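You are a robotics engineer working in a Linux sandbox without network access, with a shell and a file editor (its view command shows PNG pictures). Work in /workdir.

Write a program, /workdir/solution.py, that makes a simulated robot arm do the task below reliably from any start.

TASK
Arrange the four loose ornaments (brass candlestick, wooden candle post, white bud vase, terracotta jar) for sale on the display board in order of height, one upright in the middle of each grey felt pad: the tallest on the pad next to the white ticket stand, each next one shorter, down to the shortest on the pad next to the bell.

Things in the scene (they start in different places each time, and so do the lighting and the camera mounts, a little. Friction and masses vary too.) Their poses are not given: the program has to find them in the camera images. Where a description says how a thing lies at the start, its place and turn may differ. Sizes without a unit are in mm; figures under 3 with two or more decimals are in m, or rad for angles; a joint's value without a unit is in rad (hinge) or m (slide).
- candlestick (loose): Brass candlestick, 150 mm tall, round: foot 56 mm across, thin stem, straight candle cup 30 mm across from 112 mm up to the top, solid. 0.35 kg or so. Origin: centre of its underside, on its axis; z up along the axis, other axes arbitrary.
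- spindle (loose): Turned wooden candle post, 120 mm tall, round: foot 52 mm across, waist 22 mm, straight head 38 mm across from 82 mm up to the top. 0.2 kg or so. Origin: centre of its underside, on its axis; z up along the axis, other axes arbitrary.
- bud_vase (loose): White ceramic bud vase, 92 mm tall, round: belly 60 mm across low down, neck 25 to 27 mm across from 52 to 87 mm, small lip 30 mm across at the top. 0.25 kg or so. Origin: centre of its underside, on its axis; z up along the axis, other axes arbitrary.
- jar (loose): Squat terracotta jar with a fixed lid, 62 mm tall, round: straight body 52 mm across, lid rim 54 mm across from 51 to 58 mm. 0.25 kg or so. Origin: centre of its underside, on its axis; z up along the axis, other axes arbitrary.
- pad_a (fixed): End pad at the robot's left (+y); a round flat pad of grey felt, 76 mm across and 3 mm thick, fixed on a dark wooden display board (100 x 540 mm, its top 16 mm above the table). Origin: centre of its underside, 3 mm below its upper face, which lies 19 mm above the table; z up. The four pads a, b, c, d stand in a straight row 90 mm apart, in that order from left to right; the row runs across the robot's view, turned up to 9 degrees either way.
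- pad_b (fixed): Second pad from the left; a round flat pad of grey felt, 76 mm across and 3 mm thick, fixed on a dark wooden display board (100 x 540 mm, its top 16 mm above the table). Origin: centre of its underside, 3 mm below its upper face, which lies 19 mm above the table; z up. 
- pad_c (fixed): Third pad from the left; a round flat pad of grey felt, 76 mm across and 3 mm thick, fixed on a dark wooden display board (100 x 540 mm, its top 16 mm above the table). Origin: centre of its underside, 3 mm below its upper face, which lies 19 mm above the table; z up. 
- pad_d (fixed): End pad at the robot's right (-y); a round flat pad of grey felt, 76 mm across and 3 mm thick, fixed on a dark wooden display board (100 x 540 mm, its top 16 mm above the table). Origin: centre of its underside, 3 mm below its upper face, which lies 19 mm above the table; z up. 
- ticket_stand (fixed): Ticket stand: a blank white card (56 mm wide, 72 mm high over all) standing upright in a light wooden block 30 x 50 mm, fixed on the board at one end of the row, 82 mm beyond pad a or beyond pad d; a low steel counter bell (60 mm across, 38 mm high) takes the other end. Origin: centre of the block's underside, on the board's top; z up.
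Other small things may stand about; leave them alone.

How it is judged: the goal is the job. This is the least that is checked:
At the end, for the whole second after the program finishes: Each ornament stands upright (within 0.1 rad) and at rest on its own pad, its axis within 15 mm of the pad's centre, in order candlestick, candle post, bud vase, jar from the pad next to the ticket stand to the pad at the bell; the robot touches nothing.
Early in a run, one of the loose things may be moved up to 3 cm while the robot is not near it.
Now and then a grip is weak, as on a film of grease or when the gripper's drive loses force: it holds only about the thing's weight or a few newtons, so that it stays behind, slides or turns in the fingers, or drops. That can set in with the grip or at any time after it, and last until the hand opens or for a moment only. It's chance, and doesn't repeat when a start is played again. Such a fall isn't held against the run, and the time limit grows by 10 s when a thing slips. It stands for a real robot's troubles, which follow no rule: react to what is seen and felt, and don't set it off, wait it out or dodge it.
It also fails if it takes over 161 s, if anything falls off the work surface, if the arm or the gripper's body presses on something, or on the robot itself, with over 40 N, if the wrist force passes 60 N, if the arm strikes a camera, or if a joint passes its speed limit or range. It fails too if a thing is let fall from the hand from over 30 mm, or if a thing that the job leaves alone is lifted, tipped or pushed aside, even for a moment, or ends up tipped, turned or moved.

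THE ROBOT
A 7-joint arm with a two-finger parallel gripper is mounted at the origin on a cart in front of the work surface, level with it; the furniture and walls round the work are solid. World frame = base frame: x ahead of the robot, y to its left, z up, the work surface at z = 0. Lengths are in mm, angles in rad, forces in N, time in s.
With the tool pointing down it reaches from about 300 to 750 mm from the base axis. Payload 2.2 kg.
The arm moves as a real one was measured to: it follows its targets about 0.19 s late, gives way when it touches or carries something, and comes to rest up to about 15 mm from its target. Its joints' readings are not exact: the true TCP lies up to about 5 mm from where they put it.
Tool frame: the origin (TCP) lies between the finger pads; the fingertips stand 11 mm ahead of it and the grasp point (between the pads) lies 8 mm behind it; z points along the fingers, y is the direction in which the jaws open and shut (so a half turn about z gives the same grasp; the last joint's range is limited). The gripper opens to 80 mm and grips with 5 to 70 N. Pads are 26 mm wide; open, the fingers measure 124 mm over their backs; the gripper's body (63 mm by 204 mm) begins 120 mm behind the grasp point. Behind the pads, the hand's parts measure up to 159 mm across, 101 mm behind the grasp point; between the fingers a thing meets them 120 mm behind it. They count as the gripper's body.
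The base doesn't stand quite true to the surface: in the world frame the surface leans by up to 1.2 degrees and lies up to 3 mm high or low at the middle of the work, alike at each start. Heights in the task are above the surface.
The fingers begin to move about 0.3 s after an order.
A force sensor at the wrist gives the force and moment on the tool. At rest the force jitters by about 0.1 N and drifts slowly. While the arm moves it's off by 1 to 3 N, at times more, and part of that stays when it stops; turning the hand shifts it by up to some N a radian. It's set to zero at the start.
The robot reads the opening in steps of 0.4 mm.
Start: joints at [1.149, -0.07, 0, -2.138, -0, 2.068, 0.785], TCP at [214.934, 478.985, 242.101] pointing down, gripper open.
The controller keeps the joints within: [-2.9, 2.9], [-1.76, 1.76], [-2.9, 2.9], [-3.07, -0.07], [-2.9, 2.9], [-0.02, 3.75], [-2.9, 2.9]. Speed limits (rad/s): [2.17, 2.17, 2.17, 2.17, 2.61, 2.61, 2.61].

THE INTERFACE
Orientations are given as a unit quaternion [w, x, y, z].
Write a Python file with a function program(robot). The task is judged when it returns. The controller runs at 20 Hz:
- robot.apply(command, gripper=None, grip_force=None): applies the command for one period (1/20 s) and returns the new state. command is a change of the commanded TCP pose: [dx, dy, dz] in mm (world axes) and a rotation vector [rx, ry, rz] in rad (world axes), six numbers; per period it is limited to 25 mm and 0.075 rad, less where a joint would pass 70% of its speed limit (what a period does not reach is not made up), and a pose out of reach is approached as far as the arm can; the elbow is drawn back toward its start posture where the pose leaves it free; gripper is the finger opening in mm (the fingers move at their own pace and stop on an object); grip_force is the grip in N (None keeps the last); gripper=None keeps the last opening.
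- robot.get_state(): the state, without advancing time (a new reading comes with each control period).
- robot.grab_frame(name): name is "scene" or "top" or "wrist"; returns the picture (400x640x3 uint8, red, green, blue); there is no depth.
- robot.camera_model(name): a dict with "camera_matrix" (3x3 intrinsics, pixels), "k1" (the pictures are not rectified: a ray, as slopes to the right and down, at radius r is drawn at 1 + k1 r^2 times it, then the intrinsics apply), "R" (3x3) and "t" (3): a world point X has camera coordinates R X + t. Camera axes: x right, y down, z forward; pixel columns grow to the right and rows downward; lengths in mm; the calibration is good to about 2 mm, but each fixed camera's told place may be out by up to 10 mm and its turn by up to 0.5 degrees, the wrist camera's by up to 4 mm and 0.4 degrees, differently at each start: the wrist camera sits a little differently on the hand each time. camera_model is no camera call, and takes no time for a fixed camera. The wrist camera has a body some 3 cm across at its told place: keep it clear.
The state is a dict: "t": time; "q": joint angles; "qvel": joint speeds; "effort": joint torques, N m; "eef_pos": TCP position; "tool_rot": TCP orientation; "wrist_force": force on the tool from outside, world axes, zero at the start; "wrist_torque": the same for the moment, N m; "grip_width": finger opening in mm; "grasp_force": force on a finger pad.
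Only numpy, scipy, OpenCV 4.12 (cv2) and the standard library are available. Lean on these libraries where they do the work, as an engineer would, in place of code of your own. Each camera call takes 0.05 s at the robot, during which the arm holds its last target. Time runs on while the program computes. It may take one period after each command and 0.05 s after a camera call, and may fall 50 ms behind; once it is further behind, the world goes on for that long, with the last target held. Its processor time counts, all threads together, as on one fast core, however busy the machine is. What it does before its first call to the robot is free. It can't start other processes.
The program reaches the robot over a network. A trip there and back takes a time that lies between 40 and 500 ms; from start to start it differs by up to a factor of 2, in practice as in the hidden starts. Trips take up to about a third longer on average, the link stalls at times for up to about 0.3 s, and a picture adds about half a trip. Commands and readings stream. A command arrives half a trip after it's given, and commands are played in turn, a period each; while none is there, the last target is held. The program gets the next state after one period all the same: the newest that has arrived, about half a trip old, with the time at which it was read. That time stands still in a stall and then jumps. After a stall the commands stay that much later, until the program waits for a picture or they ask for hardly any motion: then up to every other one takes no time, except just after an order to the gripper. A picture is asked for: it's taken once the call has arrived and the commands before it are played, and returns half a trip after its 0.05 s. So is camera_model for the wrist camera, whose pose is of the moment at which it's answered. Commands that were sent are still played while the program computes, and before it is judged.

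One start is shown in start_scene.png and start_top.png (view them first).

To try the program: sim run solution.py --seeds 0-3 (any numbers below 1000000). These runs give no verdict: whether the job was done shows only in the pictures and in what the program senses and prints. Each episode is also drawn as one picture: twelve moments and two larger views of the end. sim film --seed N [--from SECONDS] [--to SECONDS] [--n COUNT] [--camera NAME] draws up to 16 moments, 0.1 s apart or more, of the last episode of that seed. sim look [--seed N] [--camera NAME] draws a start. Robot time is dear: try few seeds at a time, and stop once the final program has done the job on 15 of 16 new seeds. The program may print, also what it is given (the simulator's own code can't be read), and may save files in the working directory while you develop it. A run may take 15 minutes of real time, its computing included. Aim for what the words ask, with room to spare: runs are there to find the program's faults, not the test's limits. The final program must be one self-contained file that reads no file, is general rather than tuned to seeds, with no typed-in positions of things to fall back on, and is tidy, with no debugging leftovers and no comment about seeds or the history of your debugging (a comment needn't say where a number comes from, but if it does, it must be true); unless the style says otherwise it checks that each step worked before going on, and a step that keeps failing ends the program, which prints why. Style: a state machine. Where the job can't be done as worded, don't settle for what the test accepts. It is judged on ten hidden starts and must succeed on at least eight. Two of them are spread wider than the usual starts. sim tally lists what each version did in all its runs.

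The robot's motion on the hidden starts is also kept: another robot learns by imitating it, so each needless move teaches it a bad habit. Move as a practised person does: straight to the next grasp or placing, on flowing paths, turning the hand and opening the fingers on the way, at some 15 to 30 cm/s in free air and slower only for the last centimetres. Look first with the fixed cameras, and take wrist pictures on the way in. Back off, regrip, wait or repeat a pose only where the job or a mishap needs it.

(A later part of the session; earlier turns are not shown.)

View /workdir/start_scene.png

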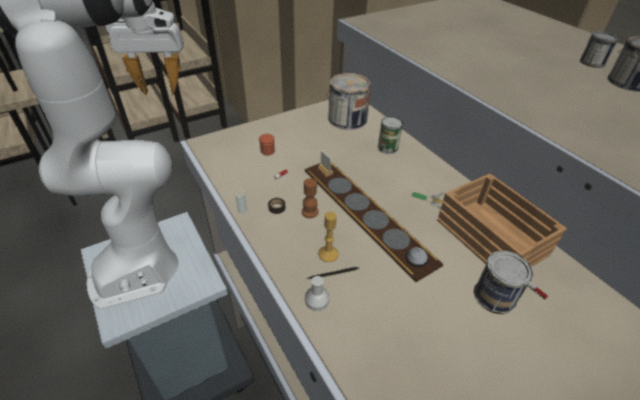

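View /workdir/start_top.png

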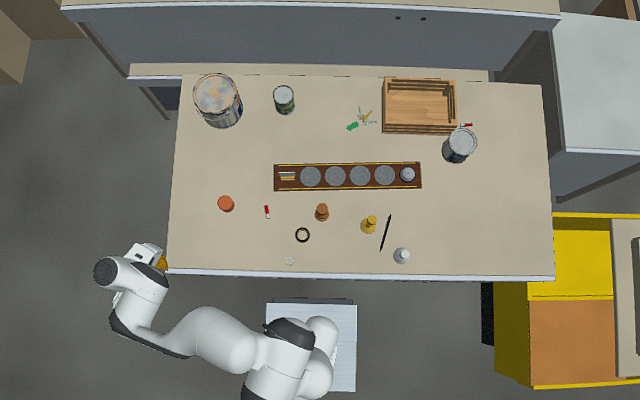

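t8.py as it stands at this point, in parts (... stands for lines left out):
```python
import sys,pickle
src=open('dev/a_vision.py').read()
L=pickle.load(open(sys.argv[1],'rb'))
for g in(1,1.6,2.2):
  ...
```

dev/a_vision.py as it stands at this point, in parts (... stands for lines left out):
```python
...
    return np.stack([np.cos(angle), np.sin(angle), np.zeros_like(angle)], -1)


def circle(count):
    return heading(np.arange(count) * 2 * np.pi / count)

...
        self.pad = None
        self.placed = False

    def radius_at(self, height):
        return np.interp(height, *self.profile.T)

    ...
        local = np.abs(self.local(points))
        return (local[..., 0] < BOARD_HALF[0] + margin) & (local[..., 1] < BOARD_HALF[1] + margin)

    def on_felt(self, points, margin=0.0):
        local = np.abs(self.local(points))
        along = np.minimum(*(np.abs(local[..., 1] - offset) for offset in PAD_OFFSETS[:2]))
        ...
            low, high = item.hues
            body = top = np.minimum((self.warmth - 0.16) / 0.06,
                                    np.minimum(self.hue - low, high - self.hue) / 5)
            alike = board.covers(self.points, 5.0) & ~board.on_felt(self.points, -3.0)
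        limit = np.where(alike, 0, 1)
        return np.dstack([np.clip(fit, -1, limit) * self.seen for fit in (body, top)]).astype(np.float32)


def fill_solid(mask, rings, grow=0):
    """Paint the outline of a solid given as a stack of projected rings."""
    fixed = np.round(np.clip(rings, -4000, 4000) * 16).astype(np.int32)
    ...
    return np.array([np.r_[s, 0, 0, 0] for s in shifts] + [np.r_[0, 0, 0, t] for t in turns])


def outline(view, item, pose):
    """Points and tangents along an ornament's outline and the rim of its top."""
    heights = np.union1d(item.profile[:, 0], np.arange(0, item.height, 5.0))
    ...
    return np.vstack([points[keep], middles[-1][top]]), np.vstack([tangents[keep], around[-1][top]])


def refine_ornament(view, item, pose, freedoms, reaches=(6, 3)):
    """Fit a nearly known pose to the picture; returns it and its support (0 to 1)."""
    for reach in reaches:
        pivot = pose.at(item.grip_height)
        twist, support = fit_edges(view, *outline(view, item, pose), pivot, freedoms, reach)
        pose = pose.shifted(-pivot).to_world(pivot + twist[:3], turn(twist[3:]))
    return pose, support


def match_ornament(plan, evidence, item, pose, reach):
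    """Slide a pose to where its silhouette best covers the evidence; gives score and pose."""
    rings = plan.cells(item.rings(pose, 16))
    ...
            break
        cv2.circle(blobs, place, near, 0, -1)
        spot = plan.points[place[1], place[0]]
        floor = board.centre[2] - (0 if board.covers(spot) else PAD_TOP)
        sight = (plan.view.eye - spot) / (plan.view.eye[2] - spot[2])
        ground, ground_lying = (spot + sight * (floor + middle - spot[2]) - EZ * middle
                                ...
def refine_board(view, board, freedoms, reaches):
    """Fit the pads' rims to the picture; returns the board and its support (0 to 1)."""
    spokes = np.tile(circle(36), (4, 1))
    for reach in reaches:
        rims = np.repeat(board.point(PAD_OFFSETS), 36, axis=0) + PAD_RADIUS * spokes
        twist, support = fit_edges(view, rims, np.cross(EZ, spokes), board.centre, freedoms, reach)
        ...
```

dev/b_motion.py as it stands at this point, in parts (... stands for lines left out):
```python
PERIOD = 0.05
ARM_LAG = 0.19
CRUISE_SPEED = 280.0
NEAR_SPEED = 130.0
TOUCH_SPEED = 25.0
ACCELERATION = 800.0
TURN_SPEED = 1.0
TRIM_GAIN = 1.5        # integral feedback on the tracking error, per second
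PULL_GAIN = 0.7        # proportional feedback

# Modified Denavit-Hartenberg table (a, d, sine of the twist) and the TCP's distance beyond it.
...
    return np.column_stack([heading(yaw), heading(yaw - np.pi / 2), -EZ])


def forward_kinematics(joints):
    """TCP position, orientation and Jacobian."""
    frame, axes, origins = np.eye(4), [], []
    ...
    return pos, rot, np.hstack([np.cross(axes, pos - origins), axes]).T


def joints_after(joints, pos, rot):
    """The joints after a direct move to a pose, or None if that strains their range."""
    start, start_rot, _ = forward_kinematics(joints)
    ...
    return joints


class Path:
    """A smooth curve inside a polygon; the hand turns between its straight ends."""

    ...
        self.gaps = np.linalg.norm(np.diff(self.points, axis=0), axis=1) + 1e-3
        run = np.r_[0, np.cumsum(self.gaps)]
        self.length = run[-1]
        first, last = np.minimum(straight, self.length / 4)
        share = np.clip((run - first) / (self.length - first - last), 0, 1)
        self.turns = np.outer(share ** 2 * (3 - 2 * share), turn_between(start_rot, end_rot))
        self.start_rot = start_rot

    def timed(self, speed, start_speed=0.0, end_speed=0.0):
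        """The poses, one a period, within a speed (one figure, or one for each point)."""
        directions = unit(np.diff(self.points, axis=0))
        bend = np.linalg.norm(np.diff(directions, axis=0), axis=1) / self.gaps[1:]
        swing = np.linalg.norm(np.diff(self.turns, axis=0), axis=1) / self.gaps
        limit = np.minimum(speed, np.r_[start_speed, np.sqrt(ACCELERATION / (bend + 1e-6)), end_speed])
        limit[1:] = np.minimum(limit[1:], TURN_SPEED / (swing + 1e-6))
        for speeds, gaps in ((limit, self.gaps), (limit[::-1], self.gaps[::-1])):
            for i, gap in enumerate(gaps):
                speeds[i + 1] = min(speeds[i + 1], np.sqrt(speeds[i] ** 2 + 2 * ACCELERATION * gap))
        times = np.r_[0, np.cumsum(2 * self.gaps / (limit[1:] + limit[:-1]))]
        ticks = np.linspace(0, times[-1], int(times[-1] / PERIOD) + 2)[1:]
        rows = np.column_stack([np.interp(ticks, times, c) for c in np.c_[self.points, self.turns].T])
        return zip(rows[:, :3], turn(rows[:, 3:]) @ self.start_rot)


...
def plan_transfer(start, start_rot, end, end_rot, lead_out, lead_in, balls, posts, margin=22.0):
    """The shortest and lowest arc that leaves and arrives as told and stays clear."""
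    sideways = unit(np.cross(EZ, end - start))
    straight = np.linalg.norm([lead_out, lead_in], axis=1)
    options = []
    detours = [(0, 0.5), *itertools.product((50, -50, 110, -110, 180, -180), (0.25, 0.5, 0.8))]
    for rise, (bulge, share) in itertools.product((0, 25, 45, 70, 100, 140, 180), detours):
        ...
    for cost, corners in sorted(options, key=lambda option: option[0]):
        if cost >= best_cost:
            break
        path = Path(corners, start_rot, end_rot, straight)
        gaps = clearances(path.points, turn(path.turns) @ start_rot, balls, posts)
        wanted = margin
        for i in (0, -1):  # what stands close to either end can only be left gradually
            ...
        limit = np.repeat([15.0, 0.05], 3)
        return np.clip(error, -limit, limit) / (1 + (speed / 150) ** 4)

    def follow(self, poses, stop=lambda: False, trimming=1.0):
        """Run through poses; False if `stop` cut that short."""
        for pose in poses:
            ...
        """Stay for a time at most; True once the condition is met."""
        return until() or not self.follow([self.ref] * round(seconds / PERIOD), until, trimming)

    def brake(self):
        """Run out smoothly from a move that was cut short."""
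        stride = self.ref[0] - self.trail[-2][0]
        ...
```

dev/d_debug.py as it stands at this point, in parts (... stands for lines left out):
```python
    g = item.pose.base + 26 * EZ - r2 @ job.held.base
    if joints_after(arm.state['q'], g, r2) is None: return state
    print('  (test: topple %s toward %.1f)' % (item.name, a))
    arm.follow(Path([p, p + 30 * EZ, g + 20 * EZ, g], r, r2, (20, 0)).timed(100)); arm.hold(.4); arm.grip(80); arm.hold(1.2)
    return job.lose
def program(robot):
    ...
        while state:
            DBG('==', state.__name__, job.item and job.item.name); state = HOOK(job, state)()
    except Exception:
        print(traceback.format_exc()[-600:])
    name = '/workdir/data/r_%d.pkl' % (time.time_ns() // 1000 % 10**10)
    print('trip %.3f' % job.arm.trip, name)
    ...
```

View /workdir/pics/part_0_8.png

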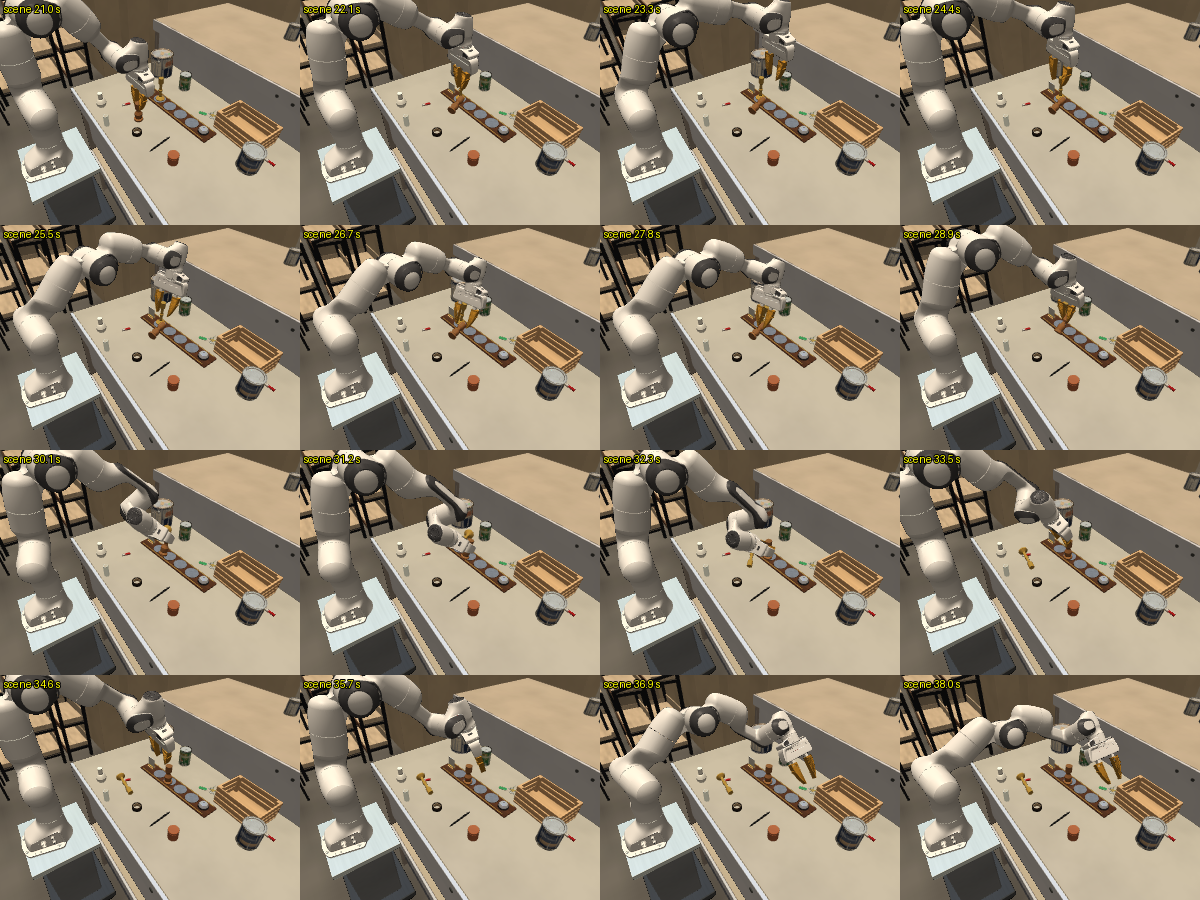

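```bash
cd /workdir; python3 - <<'E'
from ed import F
with F('a_vision.py') as f:
    f.rep("            alike = board.covers(self.points, 5.0) & ~board.on_felt(self.points, -3.0)\n",
"""            alike = board.covers(self.points, 8.0) & ~board.on_felt(self.points, -3.0) & self.seen
            if alike.any():  # only what is brighter stands out against the board's wood
                alike &= self.light < np.percentile(self.light[alike], 30) + 0.3
""")
    f.rep("def match_ornament(",'''def fit_ornament(view, item, guesses, freedoms=None):
    """Refine one guess after another until the fit is good; returns the best pose and its support."""
    fits = []
    for guess in guesses:
        usual = STANDING if guess.standing else LYING
        fits.append(refine_ornament(view, item, guess, usual if freedoms is None else freedoms))
        if fits[-1][1] > 0.75:
            break
    return max(fits, key=lambda fit: fit[1])


def scattered(pose):
    """A pose, then the same a little to each side."""
    return [pose] + [pose.shifted(offset) for offset in 10 * circle(6)]


def match_ornament(''')
    f.rep("def refine_ornament(view, item, pose, freedoms, reaches=(6, 3)):","def refine_ornament(view, item, pose, freedoms):")
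    f.rep("    for reach in reaches:\n        pivot","    for reach in (9, 5, 3):\n        pivot")
    f.rep("def outline(",'''STANDING = twists([6 * EX, 6 * EY, 1.2 * EZ], [0.02 * EX, 0.02 * EY])
ON_PAD = twists([6 * EX, 6 * EY, 5 * EZ], [0.02 * EX, 0.02 * EY])
LYING = twists([8 * EX, 8 * EY, 4 * EZ], [0.08 * EX, 0.08 * EY, 0.15 * EZ])


def outline(''')
with F('b_motion.py') as f:
    f.rep("NEAR_SPEED =","CARRY_SPEED = 240.0\nNEAR_SPEED =")
    f.rep("TURN_SPEED = 1.0\n","TURN_SPEED = 1.0\nJOINT_SPEED = 1.15\n")
    f.between("def joints_after(","class Path",'''def joints_along(joints, points, rots):
    """The joints at each of a row of poses that begins near the given joints."""
    track = []
    for pos, rot in zip(points, rots):
        here, here_rot, jacobian = forward_kinematics(joints)
        error = np.r_[pos - here, turn_between(here_rot, rot)]
        joints = joints + jacobian.T @ np.linalg.solve(jacobian @ jacobian.T, error)
        track.append(joints)
    return np.array(track)


def joints_after(joints, pos, rot):
    """The joints after a direct move to a pose, or None if it nears a limit or a singularity."""
    start, start_rot, _ = forward_kinematics(joints)
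    shares = np.linspace(0, 1, 16)[:, None]
    track = joints_along(joints, start + shares * (pos - start),
                         turn(shares * turn_between(start_rot, rot)) @ start_rot)
    slack = np.minimum(track - JOINT_LOW, JOINT_HIGH - track).min()
    return track[-1] if slack > 0.15 and np.abs(np.diff(track, axis=0)).max() < 0.3 else None


def wrist_in_reach(pos, rot):
    """Whether the wrist stays well between the arm's base and its full stretch."""
    radius = np.linalg.norm((pos - TOOL_LENGTH * rot[..., 2])[..., :2], axis=-1)
    return (radius > 260) & (radius < 770)


''')
    f.rep("self.length / 4)","self.length / 3)")
    f.rep("        self.start_rot = start_rot\n","        self.rots = turn(self.turns) @ start_rot\n")
    f.rep("def timed(self, speed, start_speed=0.0, end_speed=0.0):","def timed(self, joints, speed, start_speed, end_speed):")
    f.rep("        limit = np.minimum(speed,","        strain = np.abs(np.diff(joints_along(joints, self.points, self.rots), axis=0)).max(axis=1) / self.gaps\n        limit = np.minimum(speed,")
    f.rep("        for speeds, gaps in","        limit[2:] = np.minimum(limit[2:], JOINT_SPEED / (strain[1:] + 1e-6))\n        for speeds, gaps in")
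    f.rep("turn(rows[:, 3:]) @ self.start_rot","turn(rows[:, 3:]) @ self.rots[0]")
    f.rep("    straight = np.linalg.norm([lead_out, lead_in], axis=1)\n","")
    f.rep("        path = Path(corners, start_rot, end_rot, straight)\n        gaps = clearances(path.points, turn(path.turns) @ start_rot,","        straight = 0.7 * np.linalg.norm(corners[[2, 4]] - corners[[0, 6]], axis=1)\n        path = Path(corners, start_rot, end_rot, straight)\n        gaps = clearances(path.points, path.rots,")
    f.rep("    def follow(self",'''    def along(self, path, speed, start_speed=0.0, end_speed=0.0):
        """The poses that take the arm along a path from where it is."""
        return path.timed(np.array(self.state["q"]), speed, start_speed, end_speed)

    def follow(self''')
    f.rep("    def brake(self",'''    def shift_to(self, pos, rot):
        """A short, straight move."""
        self.follow(self.along(Path(np.linspace(self.ref[0], pos, 3), self.ref[1], rot), NEAR_SPEED))

    def catch_up(self):
        """After a wide swing: let the arm arrive, and make up what the controller left out."""
        pos, rot = self.ref

        def there():
            return np.linalg.norm(self.pos - pos) < 15 and np.linalg.norm(turn_between(self.rot, rot)) < 0.08

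        if not self.hold(1.2, there):
            self.ref = self.sent = (self.pos, self.rot)
            self.trim, self.error = np.zeros((2, 6))
            self.trail.extend([self.ref] * self.trail.maxlen)
            self.shift_to(pos, rot)

    def brake(self''')
E
cat > dev/c_job.py <<'E'


# ----------------------------------------------------------- state machine

GRIP_FORCE = 45.0
RIGHTING_FORCE = 70.0  # a fallen ornament is held far from its centre of mass
APPROACH_GAP = 34.0    # opening beyond the ornament's width on the way in
RELEASE_GAP = 24.0     # and on letting go
HOVER = 35.0           # room left below fingertips or load for the last picture
LOOKOUT_HEIGHT = 230.0
CLUTTER_HEIGHT = 40.0  # taken for small things, unless they are long and thin
BULKY_HEIGHT = 160.0   # taken for large things
TOUCH_FORCE = 3.0
BUMP_FORCE = 10.0
PLACE_TOLERANCE = 9.0
MAX_SETBACKS = 4       # of one kind with one ornament
ALL_BUT_HEIGHT = np.array([1, 1, 0, 1, 1, 1.0])


class JobFailed(Exception):
    """A step keeps failing, or can't be done."""


class Job:
    """Each state is a method that returns the next one.

    survey -> choose -> approach -> grasp -> carry -> set_down -> release -> choose ... -> finish
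    An ornament that is missed, lost or off its pad:  (lose ->) search -> approach
    An ornament that has fallen over:                 grasp -> stand_up -> approach
    """

    def __init__(self, robot):
        self.arm = Arm(robot)
        self.home = self.arm.ref
        self.items = make_ornaments()
        self.item = None          # the ornament being dealt with
        self.held = None          # its pose in the tool frame
        self.standing_place = None  # spot and hand's yaw for standing it up, if it has fallen
        self.top_board = None     # the board as the overhead camera sees it
        self.wrist_board = None   # as the wrist camera last saw it, turned by the joints' errors
        self.board = None         # the first, shifted to agree with the second at the current pad
        self.fixtures = None      # cylinders (place in the row, top, radius) round the board's parts
        self.clutter = None       # cylinders (x, y, top, radius) round things to be left alone
        self.open_table = None    # cells of the overhead plan where an ornament can be
        self.table_points = None  # places where the bare table shows
        self.free_spots = None    # places with room to stand an ornament
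        self.setbacks = Counter()

    def run(self):
        state = self.survey
        while state:
            state = state()

    def report(self, what):
        print(f"{self.arm.state['t']:.1f} s: {what}")

    def setback(self, what):
        """Note a failed step; one that keeps failing ends the job."""
        what = f"{self.item.name}: {what}" if self.item else what
        self.report(what)
        self.setbacks[what] += 1
        if self.setbacks[what] > MAX_SETBACKS:
            raise JobFailed(f"{what}, {self.setbacks[what]} times")

    # States

    def survey(self):
        """Find the board, its ticket end, the ornaments and the clutter from above."""
        view = self.arm.fixed_view("top")
        view.balance(Plan(view, WORK_CENTRE, 0.7 * WORK_HALF, 0.0, 20.0).points.reshape(-1, 3))
        self.board = self.top_board = find_board(view)
        side = self.board and ticket_side(view, self.board)
        if not side:
            self.setback("the board and its ticket stand were not made out")
            return self.survey
        plan = overhead_plan(view)
        found = []
        for rank in (3, 0, 1, 2):  # the surest colours first
            item = self.items[rank]
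            score, item.pose = find_ornament(plan, item, self.board, found)
            if score < 0.5:
                self.setback(f"the {item.name} was not found")
                return self.survey
            item.pad = rank if side > 0 else 3 - rank
            found.append(item)
        self.map_table(plan, side)
        self.arm.calibrate_wrist_camera()
        return self.choose

    def choose(self):
        """Take the ornament that begins the shortest round of those left."""
        left = [item for item in self.items if not item.placed]
        if not left:
            return self.finish
        self.item = min(itertools.permutations(left), key=self.round_length)[0]
        return self.approach

    def approach(self):
        """Swing to just above the ornament, turning and opening the hand on the way."""
        arm, item = self.arm, self.item
        if item.pose.standing:
            rot, above = self.upright_grasp(), item.height - item.grip_height
        else:
            rot, above = self.plan_righting(), item.radius
        hover = self.grasp_position(rot) - rot[:, 2] * (above + GRASP_POINT + FINGERTIP + HOVER)
        poses = arm.along(self.free_path(hover, rot, 25 * EZ), CRUISE_SPEED, end_speed=60.0)
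        arm.follow(itertools.islice(poses, 6))
        arm.grip(item.width + APPROACH_GAP)
        arm.follow(poses)
        if not item.pose.standing:
            arm.catch_up()
        return self.grasp

    def grasp(self):
        """Measure the ornament from the wrist, go down round it and close the fingers."""
        arm, item = self.arm, self.item
        view, _ = self.look()
        expected = item.middle
        if not self.track(view, item):
            self.setback("not seen under the hand")
            return self.search
        if not item.pose.standing and np.linalg.norm(item.middle - expected) > 25:
            self.setback("it has rolled on")
            return self.approach
        for other in self.others():
            if not other.placed and self.is_neighbour(other):
                self.track(view, other)
        if not self.reach_round():
            self.setback("the hand did not get round it")
            return self.search
        arm.grip(0.0, GRIP_FORCE if item.pose.standing else RIGHTING_FORCE)
        arm.hold(2.5, lambda: arm.opening < item.width + 6)
        arm.hold(0.6, lambda: arm.state["grasp_force"] > GRIP_FORCE / 2 or self.hand_empty(), 0.0)
        if not -13 < arm.opening - item.width < 6:
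            self.setback("the fingers did not close on it")
            return self.search
        held = item.pose.to_tool(arm.pos, arm.rot)
        self.held = Pose(held.base * [1, 0, 1], unit(held.axis * [1, 0, 1]))
        return self.carry if item.pose.standing else self.stand_up

    def carry(self):
        """Lift the ornament and bring it to just above its pad."""
        arrived = self.bring_load(self.board.pad(self.item.pad), hand_down(self.board.angle), 44.0, 15.0)
        return self.set_down if arrived else self.lose

    def set_down(self):
        """Measure pad and load in one picture, then lower until the pad takes the weight."""
        view, hand = self.look()
        if self.hand_empty():
            return self.lose
        self.locate_load(view, *hand)
        if not self.locate_pad(view):
            self.setback("its pad was not seen")
            self.arm.shift_to(self.arm.ref[0] + 10 * EZ, self.arm.ref[1])
            return self.set_down
        pad = self.board.pad(self.item.pad)
        if self.straighten_load(pad):
            return self.set_down
        if self.lower_load(pad):
            return self.release
        return self.lose if self.hand_empty() else self.set_down

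    def release(self):
        """Open the fingers and check that the ornament stands in the middle of its pad."""
        self.open_fingers(1.0)
        self.confirm_placed(self.look()[0])
        self.arm.hold(1.0, lambda: self.arm.opening > self.item.width + RELEASE_GAP / 2)
        if not self.item.placed:
            self.setback("not seen standing in the middle of its pad")
            return self.search
        return self.choose

    def finish(self):
        """Lift the hand clear and check that the display still stands."""
        start, rot = self.arm.ref
        if start[2] < LOOKOUT_HEIGHT - 1:
            path = Path(np.linspace(start, start + 100 * EZ, 3), rot, rot)
            self.arm.follow(self.arm.along(path, CRUISE_SPEED))
        wrist, top = self.look()[0], self.look_from_top()
        for item in self.items:
            if not self.still_stands(item, wrist, top):
                self.item = item
                self.setback("not seen on its pad at the end")
                return self.search
        self.report("all four ornaments stand on their pads")
        return None

    def lose(self):
        """The fingers have closed on nothing: note where, and come to a stop."""
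        base = self.held.to_world(self.arm.pos, self.arm.rot).base
        self.item.pose = Pose(base * [1, 1, 0], EZ)
        self.setback("slipped out of the fingers")
        self.arm.grip(self.item.width + APPROACH_GAP)
        self.arm.brake()
        return self.search

    def search(self):
        """Find the ornament again, standing or fallen: from above its last place, or from afar."""
        arm, item = self.arm, self.item
        item.placed = False
        arm.grip(item.width + APPROACH_GAP)
        arm.hold(2.0, lambda: arm.state["grasp_force"] < 2, 0.0)
        bearing, distance = azimuth(item.middle), np.hypot(*item.middle[:2])
        lookout = np.clip(distance - 30, 340, 690) * heading(bearing) + LOOKOUT_HEIGHT * EZ
        rot = hand_down(np.clip(self.hand_yaw(), bearing - 1, bearing + 1))
        arm.follow(arm.along(self.free_path(lookout, rot), CRUISE_SPEED))
        arm.catch_up()
        view, _ = self.look()
        if self.spot_from_wrist(view):
            on_pad = item.pose.standing and np.linalg.norm(item.pose.base - self.board.pad(item.pad)) < 30
            return self.choose if on_pad and self.confirm_placed(view) else self.approach
        self.setback("not found near its last place")
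        arm.follow(arm.along(self.free_path(*self.home), CRUISE_SPEED))
        return self.approach if self.spot_from_top() else self.search

    def stand_up(self):
        """Turn a fallen ornament upright and leave it on a clear spot, to be taken from above."""
        spot, yaw = self.standing_place
        if not self.bring_load(spot, upright_hand(self.held, yaw), 90.0, 30.0):
            return self.lose
        self.arm.catch_up()
        while not self.hand_empty():
            view, hand = self.look()
            self.locate_load(view, *hand)
            if not self.straighten_load(spot) and self.lower_load(spot):
                self.open_fingers(RELEASE_GAP * 0.7)
                return self.approach
        return self.lose

    # Handling

    def hand_empty(self):
        return self.arm.opening < self.item.width - 10 and self.arm.state["grasp_force"] < 2

    def hand_yaw(self):
        """The hand's heading, counted the way round that the last joint has turned."""
        around = azimuth(self.arm.pos) + np.pi / 4 - self.arm.state["q"][6]
        yaw = azimuth(self.arm.ref[1][:, 1]) + np.pi / 2
        return around + (yaw - around + np.pi) % (2 * np.pi) - np.pi

    def reach_round(self):
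        """Centre the open hand over the ornament and lower it; False if it bumps or stays off."""
        arm = self.arm
        start, start_rot = arm.ref
        if self.item.pose.standing:
            rot = self.upright_grasp(keep=True)
        else:
            rot = min(self.slanted_grasps()[0], key=lambda r: np.linalg.norm(turn_between(start_rot, r)))
        goal, back = self.grasp_position(rot), -rot[:, 2]
        drop = (start - goal) @ back
        at_rest = np.array(arm.state["wrist_force"])

        def bumped():
            return np.linalg.norm(arm.state["wrist_force"] - at_rest) > BUMP_FORCE

        def arrived(slack=1.0):  # the last of the way down is made before the fingers start
            return (np.abs((arm.pos - goal) @ rot) < [3.0 * slack, 3.5 * slack, 35.0]).all()

        corners = [start, start - 0.1 * drop * back, goal + 0.8 * drop * back, goal + 0.5 * drop * back, goal]
        if arm.follow(arm.along(Path(corners, start_rot, rot, (0.0, drop)), NEAR_SPEED, 60.0), bumped):
            arm.hold(2.0, lambda: arrived() or bumped())
        if bumped():
            arm.ref = (arm.pos, arm.ref[1])
            return False
        return arrived(1.7)

    def bring_load(self, spot, rot, lift, descent):
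        """Carry the load to just above a spot; False if it is lost on the way."""
        hover = spot + HOVER * EZ - rot @ self.held.base
        balls = np.vstack([hand_balls(self.item.width), load_balls(self.item, self.held)])
        path = plan_transfer(*self.arm.ref, hover, rot, lift * EZ, descent * EZ,
                             balls, self.obstacles(self.others()))
        return self.arm.follow(self.arm.along(path, CARRY_SPEED, end_speed=40.0), self.hand_empty)

    def straighten_load(self, spot):
        """If the load has turned in the fingers, turn the hand to suit; True if that was needed."""
        rot = self.arm.ref[1]
        axis = rot @ self.held.axis
        if axis[2] > np.cos(0.13):
            return False
        self.setback("it has turned in the fingers")
        rot = turn(unit(np.cross(axis, EZ)) * np.arccos(axis[2])) @ rot
        self.arm.shift_to(spot + HOVER * EZ - rot @ self.held.base, rot)
        return True

    def lower_load(self, spot):
        """Lower until the ground takes the weight; if it isn't felt there, go back up."""
        arm = self.arm
        start, rot = arm.ref
        goal = spot - rot @ self.held.base
        path = Path([start, goal + 22 * EZ, goal + 8 * EZ, goal - 25 * EZ], rot, rot)
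        speeds = np.interp(path.points[:, 2] - goal[2], [5, 25], [TOUCH_SPEED, NEAR_SPEED])
        forces = []

        def ended():
            forces.append(arm.state["wrist_force"][2])
            return self.hand_empty() or min(forces[-2:]) > np.median(forces) + TOUCH_FORCE

        felt = not arm.follow(arm.along(path, speeds, 40.0), ended, ALL_BUT_HEIGHT) or arm.hold(0.6, ended, 0.0)
        arm.ref = (np.r_[arm.ref[0][:2], arm.pos[2]], rot)
        if self.hand_empty():
            return False
        if felt and arm.pos[2] < goal[2] + 18:
            return True
        self.setback("the ground was not felt where it should be")
        arm.shift_to(goal + HOVER * EZ, rot)
        return False

    def open_fingers(self, travel):
        """Let go of a standing load; returns once the fingers have opened by so much."""
        arm = self.arm
        closed = arm.opening
        self.item.pose = Pose(self.held.to_world(arm.pos, arm.rot).base, EZ)
        arm.grip(self.item.width + RELEASE_GAP)
        while not arm.hold(2.0, lambda: arm.opening > closed + travel, ALL_BUT_HEIGHT):
            self.setback("the fingers did not open")

    # Looking

    def look(self):
        view, hand = self.arm.wrist_view()
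        view.balance(self.table_points)
        return view, hand

    def look_from_top(self):
        view = self.arm.fixed_view("top")
        view.balance(self.table_points)
        plan = overhead_plan(view)
        plan.seen &= self.open_table
        return plan

    def map_table(self, plan, side):
        """Note where the table is bare, and what has to be kept clear of."""
        _, labels, stats, _ = cv2.connectedComponentsWithStats(shrunk(plan.bare_table(), 1).astype(np.uint8))
        bare = labels == 1 + stats[1:, cv2.CC_STAT_AREA].argmax()
        hull = cv2.convexHull(cv2.findNonZero(bare.astype(np.uint8)))
        table = cv2.fillConvexPoly(np.zeros(bare.shape, np.uint8), hull, 1) > 0
        board = self.board.covers(plan.points, 12.0)
        things = shrunk(table, 3) & ~plan.bare_table() & ~board
        for item in self.items:
            things &= plan.silhouette(item.rings(item.pose, 12), grow=3) == 0
        self.open_table, self.clutter = table.copy(), np.zeros((0, 4))
        _, labels, stats, _ = cv2.connectedComponentsWithStats(things.astype(np.uint8))
        areas = stats[:, cv2.CC_STAT_AREA] * plan.cell ** 2
        for label in 1 + np.flatnonzero(areas[1:] > 200):
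            points = plan.points[labels == label][:, :2]
            width, length = sorted(cv2.minAreaRect(points.astype(np.float32))[1])
            top, pitch = min(width if length > 2 * width else np.inf, CLUTTER_HEIGHT), 18
            if areas[label] > 4000:
                top, pitch = BULKY_HEIGHT, 60
                self.open_table[labels == label] = False
            spots = points[np.unique(points // pitch, axis=0, return_index=True)[1]]
            self.clutter = np.vstack([self.clutter, np.c_[spots, np.tile([top, pitch / 3], (len(spots), 1))]])
        self.table_points = plan.points[::6, ::6][shrunk(bare, 4)[::6, ::6]] * [1, 1, 0]
        roomy = shrunk(table, 24) & shrunk(~things & ~board, 15)
        self.free_spots = plan.points[::12, ::12][roomy[::12, ::12]] * [1, 1, 0]
        self.fixtures = np.array([(offset, PAD_TOP, 65) for offset in np.linspace(-225, 225, 6)]
                                 + [(side * END_OFFSET, 88, 30), (-side * END_OFFSET, 54, 15),
                                    (-side * END_OFFSET, 38, 30)])

    def track(self, view, item):
        """Update the pose of an ornament that is about where it was; False if it isn't."""
        plan = Plan(view, item.pose.base, 230.0, PAD_TOP)
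        evidence = plan.evidence(item, self.board)
        pose = item.pose
        for reach in (70, 15):
            score, pose = match_ornament(plan, evidence, item, pose, reach)
        if score < 0.3:
            return False
        pose, support = fit_ornament(view, item, scattered(pose) if item is self.item else [pose])
        DBG('track', item.name, score, support, pose, view=view, item=item, pose=pose)
        if support > 0.55:
            item.pose = pose
        return support > 0.55

    def locate_load(self, view, pos, rot):
        """Measure how the ornament sits in the hand, allowing for its having slid or swung."""
        across, jaws, ahead = rot.T
        expected = self.held.to_world(pos, rot)
        guesses = (expected.shifted(-slide * expected.axis - pos).to_world(pos, turn(swing * jaws))
                   for swing in (0, 0.15, -0.15, 0.35, -0.35) for slide in (0, 18))
        freedoms = twists([3 * across, jaws, 4 * ahead], [0.01 * across, 0.05 * jaws])
        pose, support = fit_ornament(view, self.item, guesses, freedoms)
        DBG('load', support, self.held, pose.to_tool(pos, rot), view=view, item=self.item, pose=pose)
        self.item.pose = pose if support > 0.55 else expected
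        self.held = self.item.pose.to_tool(pos, rot)

    def locate_pad(self, view):
        """Shift the board so that the current ornament's pad is where the picture has it."""
        for item in self.items:
            view.hide(item.rings(item.pose, 12))
        if self.wrist_board:
            angles = self.wrist_board.angle + np.linspace(-0.02, 0.02, 3)
        else:
            angles = self.board.angle + np.linspace(-0.06, 0.06, 5)
        seen = track_board(view, self.board.centre, angles)
        DBG('board', seen)
        if seen:
            shift = seen.pad(self.item.pad) - self.board.pad(self.item.pad)
            self.board, self.wrist_board = Board(self.board.centre + shift, self.board.angle), seen
        return seen is not None

    def confirm_placed(self, view):
        """Mark the ornament as placed if the picture has it upright in the middle of its pad."""
        item = self.item
        pose, support = fit_ornament(view, item, scattered(item.pose), ON_PAD)
        DBG('released', support, pose, view=view, item=item, pose=pose)
        if support > 0.6 and pose.axis[2] > np.cos(0.1):
            item.pose = pose
            self.locate_pad(view)
            miss = np.linalg.norm((pose.base - self.board.pad(item.pad))[:2])
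            item.placed = miss < PLACE_TOLERANCE
            self.report(f"{item.name}: {miss:.1f} mm from the middle of its pad")
        return item.placed

    def still_stands(self, item, wrist, top):
        """Whether the wrist view or the overhead plan shows an ornament on its pad."""
        pad = self.wrist_board.pad(item.pad)
        pose, support = refine_ornament(wrist, item, Pose(pad, EZ), ON_PAD)
        score, _ = match_ornament(top, top.evidence(item, self.top_board), item,
                                  Pose(self.top_board.pad(item.pad), EZ), PLACE_TOLERANCE)
        DBG('final', item.name, support, score, pose.base - pad, view=wrist, item=item, pose=pose)
        return (support > 0.7 and np.linalg.norm((pose.base - pad)[:2]) < 13) or score > 0.55

    def spot_from_wrist(self, view):
        """Look for the ornament round its last place, whichever way it lies."""
        item = self.item
        plan = Plan(view, item.middle, 260.0, PAD_TOP, 3.0)
        score, pose = find_ornament(plan, item, self.board, self.others(), may_lie=True)
        middle = pose.at(item.height / 2)
        ground = np.r_[middle[:2], self.board.floor(middle)]
        rivals = [Pose(ground, EZ)] + [item.lying_pose(ground, azimuth(pose.axis) + k * np.pi / 2)
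                                       for k in (1, 2, 3)]
        fits = [fit_ornament(view, item, scattered(pose))] + [fit_ornament(view, item, [r]) for r in rivals]
        pose, support = max(fits, key=lambda fit: fit[1])
        DBG('spot', score, support, pose, [round(f[1], 2) for f in fits], view=view, item=item, pose=pose)
        if score < 0.25 or support < 0.6:
            return False
        item.pose = pose
        return True

    def spot_from_top(self):
        """Look for the ornament all over the table, whichever way it lies."""
        score, pose = find_ornament(self.look_from_top(), self.item, self.top_board, self.others(), may_lie=True)
        DBG('spot top', score, pose)
        if score > 0.4:
            self.item.pose = pose.shifted(self.board.centre - self.top_board.centre)
        return score > 0.4

    # Planning

    def others(self):
        return [item for item in self.items if item is not self.item]

    def is_neighbour(self, item):
        return np.linalg.norm((item.pose.base - self.item.pose.base)[:2]) < 160

    def obstacles(self, items):
        """Upright cylinders (x, y, top, radius) round the fixed things and these ornaments."""
        table = [0, 0, 0, 2000]
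        posts = [table, self.clutter, np.c_[self.board.point(self.fixtures[:, 0])[:, :2], self.fixtures[:, 1:]]]
        for item in items:
            doubt = 0.0 if item.placed or self.is_neighbour(item) else 30.0  # it may have been moved
            if item.pose.standing:
                posts += [np.r_[item.pose.at(item.height), item.width / 2 + doubt],
                          np.r_[item.pose.at(50.0), item.radius + doubt]]
            else:
                posts += [np.r_[item.pose.at(h) + item.radius * EZ, item.radius + doubt]
                          for h in np.linspace(10, item.height - 10, 4)]
        return np.vstack(posts)

    def crowding(self, places, rots, room):
        """A cost for each pose of the open hand: 0 with this much room round it, 5 with none."""
        balls = hand_balls(min(self.item.width + APPROACH_GAP, MAX_OPENING))
        gaps = clearances(places, rots, balls, self.obstacles(self.others())).min(axis=1)
        return 5 * np.maximum(1 - gaps / room, 0) ** 2

    def free_path(self, goal, rot, lead_in=0 * EZ):
        """A path for the empty hand that first draws the fingers off what is between them."""
        start, start_rot = self.arm.ref
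        balls, posts = hand_balls(MAX_OPENING), self.obstacles(self.items)
        close = clearances(start[None], start_rot[None], balls, posts).min() < 30
        lead_out = -start_rot[:, 2] * (50.0 if close else 1.0)
        return plan_transfer(start, start_rot, goal, rot, lead_out, lead_in, balls, posts)

    def round_length(self, order):
        """The way to go in this order, with a detour for each ornament in a carry's line."""
        here, length = self.arm.pos[:2], 0.0
        for i, item in enumerate(order):
            source, pad = item.pose.base[:2], self.board.pad(item.pad)[:2]
            line = pad - source
            length += np.linalg.norm(source - here) + np.linalg.norm(line)
            for other in order[i + 1:]:
                offset = other.pose.base[:2] - source
                nearest = np.clip(offset @ line / (line @ line + 1), 0, 1) * line
                length += 4 * max(120 - np.linalg.norm(offset - nearest), 0)
            here = pad
        return length

    def grasp_position(self, rot):
        """The TCP's place for a grasp; on a fallen ornament the fingertips stay off the ground."""
        item = self.item
        if item.pose.standing:
            return item.pose.at(item.grip_height) + GRASP_POINT * rot[:, 2]
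        point = item.pose.at(min(item.grip_height, item.height - 22))
        dip = (GRASP_POINT + FINGERTIP) * abs(rot[2, 2]) + FINGER_HALF * abs(rot[2, 0])
        point[2] = np.clip(self.board.floor(point, 30.0) + dip + 4, point[2], point[2] + 12)
        return point + GRASP_POINT * rot[:, 2]

    def upright_grasp(self, keep=False):
        """The grasp from above that has room for the fingers and needs the least turning.

        With `keep`, the hand is already over the ornament and turns only if it must.
        """
        now = self.hand_yaw()
        yaws = now + np.arange(-60, 61) * 0.1
        yaws = yaws[np.abs(yaws - azimuth(self.item.pose.base)) < 1.7]
        rots = np.array([hand_down(yaw) for yaw in yaws])
        cost = (yaws - now) ** 2 + (0 if keep else (yaws - self.board.angle) ** 2)
        cost += self.crowding(self.grasp_position(rots[0])[None], rots, 4.0 if keep else 14.0)
        return rots[cost.argmin()]

    def slanted_grasps(self):
        """Grasps across a fallen ornament, the hand leaning toward its top, and their leans."""
        angle = azimuth(self.item.pose.axis)
        leans, flips = np.array(list(itertools.product((0.1, 0.35, 0.6, 0.85), (0.0, np.pi)))).T
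        tilts = turn(np.outer(leans, heading(angle + np.pi / 2)))
        return tilts @ np.array([hand_down(angle + flip) for flip in flips]), leans

    def plan_righting(self):
        """Choose a slanted grasp, and with it a place where the arm can stand the ornament up."""
        rots, leans = self.slanted_grasps()
        places = np.array([self.grasp_position(rot) for rot in rots])
        swings = np.linalg.norm(turn_between(self.arm.ref[1], rots), axis=1)
        for i in np.argsort(0.5 * swings + 2 * np.abs(leans - 0.75) + self.crowding(places, rots, 14.0) / 5):
            pos, rot = places[i], rots[i]
            joints = np.array(self.arm.state["q"])
            for stop in (pos - 80 * rot[:, 2], pos, pos + 120 * EZ):
                if joints is not None:
                    joints = joints_after(joints, stop, rot) if wrist_in_reach(stop, rot) else None
            if joints is not None:
                self.standing_place = self.find_standing_place(pos, rot, joints)
                if self.standing_place:
                    return rot
        raise JobFailed(f"the {self.item.name} lies where the arm can't stand it up")

    def find_standing_place(self, pos, rot, joints):
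        """The handiest clear spot and yaw for standing up what is held with this grasp, or None."""
        held = self.item.pose.to_tool(pos, rot)
        yaws = np.arange(16) * np.pi / 8
        spots = np.repeat(self.free_spots, len(yaws), axis=0)
        rots = np.tile([upright_hand(held, yaw) for yaw in yaws], (len(self.free_spots), 1, 1))
        places = spots - rots @ held.base
        withdrawn = places - 70 * rots[..., 2] + 50 * EZ
        usable = (wrist_in_reach(places, rots) & wrist_in_reach(withdrawn, rots)
                  & (np.abs(np.linalg.norm(spots, axis=1) - 520) < 160))
        for other in self.others():
            usable &= np.linalg.norm((spots - other.middle)[:, :2], axis=1) > 120
        usable = np.flatnonzero(usable)
        if not len(usable):
            return None
        crowding = self.crowding(places[usable], rots[usable], 45.0)
        cost = (crowding + np.linalg.norm(turn_between(rot, rots[usable]), axis=1)
                + np.linalg.norm(places[usable] - pos, axis=1) / 300)
        for i in [usable[k] for k in np.argsort(cost) if crowding[k] < 3.5][:15]:
            there = joints_after(joints, places[i] + 80 * EZ, rots[i])
            if there is not None and all(joints_after(there, stop, rots[i]) is not None
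                                         for stop in (places[i], withdrawn[i])):
                return spots[i], yaws[i % len(yaws)]
        return None


def program(robot):
    try:
        Job(robot).run()
    except JobFailed as reason:
        print(f"Stopped: {reason}")
E
python3 - <<'E'
from ed import F
with F('a_vision.py') as f:
    f.rep("def circle(","def azimuth(vector):\n    return np.arctan2(vector[1], vector[0])\n\n\ndef circle(")
    f.rep("    def radius_at(","    @property\n    def middle(self):\n        return self.pose.at(self.height / 2)\n\n    def radius_at(")
    f.rep("    def on_felt(",'    def floor(self, point, margin=0.0):\n        """The height of the ground at a point, on the board or off it."""\n        return self.centre[2] if self.covers(point, margin) else 0.0\n\n    def on_felt(')
    f.rep("floor = board.centre[2] - (0 if board.covers(spot) else PAD_TOP)","floor = board.floor(spot)")
    f.rep("def fill_solid(",'''def overhead_plan(view):
    return Plan(view, WORK_CENTRE, WORK_HALF, PAD_TOP, cell=3.5)


def shrunk(mask, cells):
    return cv2.erode(mask.astype(np.uint8), np.ones((2 * cells + 1,) * 2, np.uint8)) > 0


def fill_solid(''')
with F('b_motion.py') as f:
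    f.rep("def forward_kin",'''def upright_hand(held, yaw):
    """The hand at a yaw, tilted about its jaws' axis so that what it holds is upright."""
    return hand_down(yaw) @ turn(EY * np.arctan2(held.axis[0], -held.axis[2]))


def forward_kin''')
with F('d_debug.py') as f:
    f.rep("arm.follow(Path([p, p + 30 * EZ, g + 20 * EZ, g], r, r2, (20, 0)).timed(100))","arm.follow(arm.along(Path([p, p + 30 * EZ, g + 20 * EZ, g], r, r2, (20, 0)), 100))")
    f.rep("print(traceback.format_exc()[-600:])","print(traceback.format_exc()[-300:])")
E
cat > t10.py <<'E'
import pickle,glob,time
exec(''.join(open('dev/'+n).read() for n in('a_vision.py','b_motion.py','c_job.py')))
DBG=lambda *a,**k:0
class R:
    def __init__(s,d):s.d=d
    def get_state(s):return s.d['s']
    def camera_model(s,n):return s.d[n+'_m']
    def grab_frame(s,n):return s.d[n]
rng=np.random.default_rng(0);n=bad=0;T=[];I=[]
for f in sorted(glob.glob('data/s_*')):
    d=pickle.load(open(f,'rb'));j=Job(R(d));assert j.survey()==j.choose;q0=d['s']['q']
    v=j.arm.fixed_view('top');im=d['top'][...,::-1].copy()
    for p in v.project(j.free_spots):cv2.circle(im,tuple(p.astype(int).tolist()),1,(0,160,0),-1)
    for c in j.clutter:cv2.circle(im,tuple(v.project(np.r_[c[:2],19]).astype(int).tolist()),int(c[3]/3.4),(255,0,0) if c[2]<39 else (0,0,255))
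    I.append(im[90:290,130:520])
    for k in range(6):
        it=j.item=j.items[rng.integers(4)];old=it.pose;u=rng.uniform();g=old.base*(1-u)+u*j.board.pad(it.pad);g[2]=j.board.floor(g);a=rng.uniform(0,6.28)
        it.pose=it.lying_pose(g,a);p=g*[.95,.95,0]+230*EZ;q=joints_after(q0,p,hand_down(0.));j.arm.state=dict(d['s'],q=q);j.arm.ref=(p,hand_down(0.));n+=1;t=time.process_time()
        try:j.plan_righting()
        except JobFailed:bad+=1;print(it.name,g.round(),round(a,1))
        T.append(time.process_time()-t);it.pose=old
print(n,bad,np.percentile(T,[50,90,100]))
cv2.imwrite('m.png',np.vstack([np.hstack(I[i:i+4]) for i in range(0,24,4)]))
E
OMP_NUM_THREADS=1 python3 t10.py
```

View /workdir/m.png

```text
bud vase [ 613. -141.   19.] 3.3
jar [599. -81.   0.] 3.3
bud vase [ 561. -305.    0.] 4.8
candlestick [649. 161.  19.] 0.4
jar [601. 189.  19.] 0.8
bud vase [573. 138.  19.] 0.4
bud vase [518. 266.   0.] 0.9
jar [593. 183.   0.] 5.7
bud vase [575. 190.   0.] 3.3
candle post [496. 207.   0.] 0.4
bud vase [651. -97.  19.] 5.0
bud vase [539. 183.   0.] 0.7
jar [667. 199.  19.] 6.1
bud vase [ 619. -224.    0.] 5.2
bud vase [459. 174.   0.] 0.3
jar [495.  50.  19.] 3.6
bud vase [575. 176.   0.] 3.2
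bud vase [633. -18.  19.] 3.5
jar [451.  74.   0.] 3.5
144 19 [0.04991314 0.19678021 0.35372784]
```

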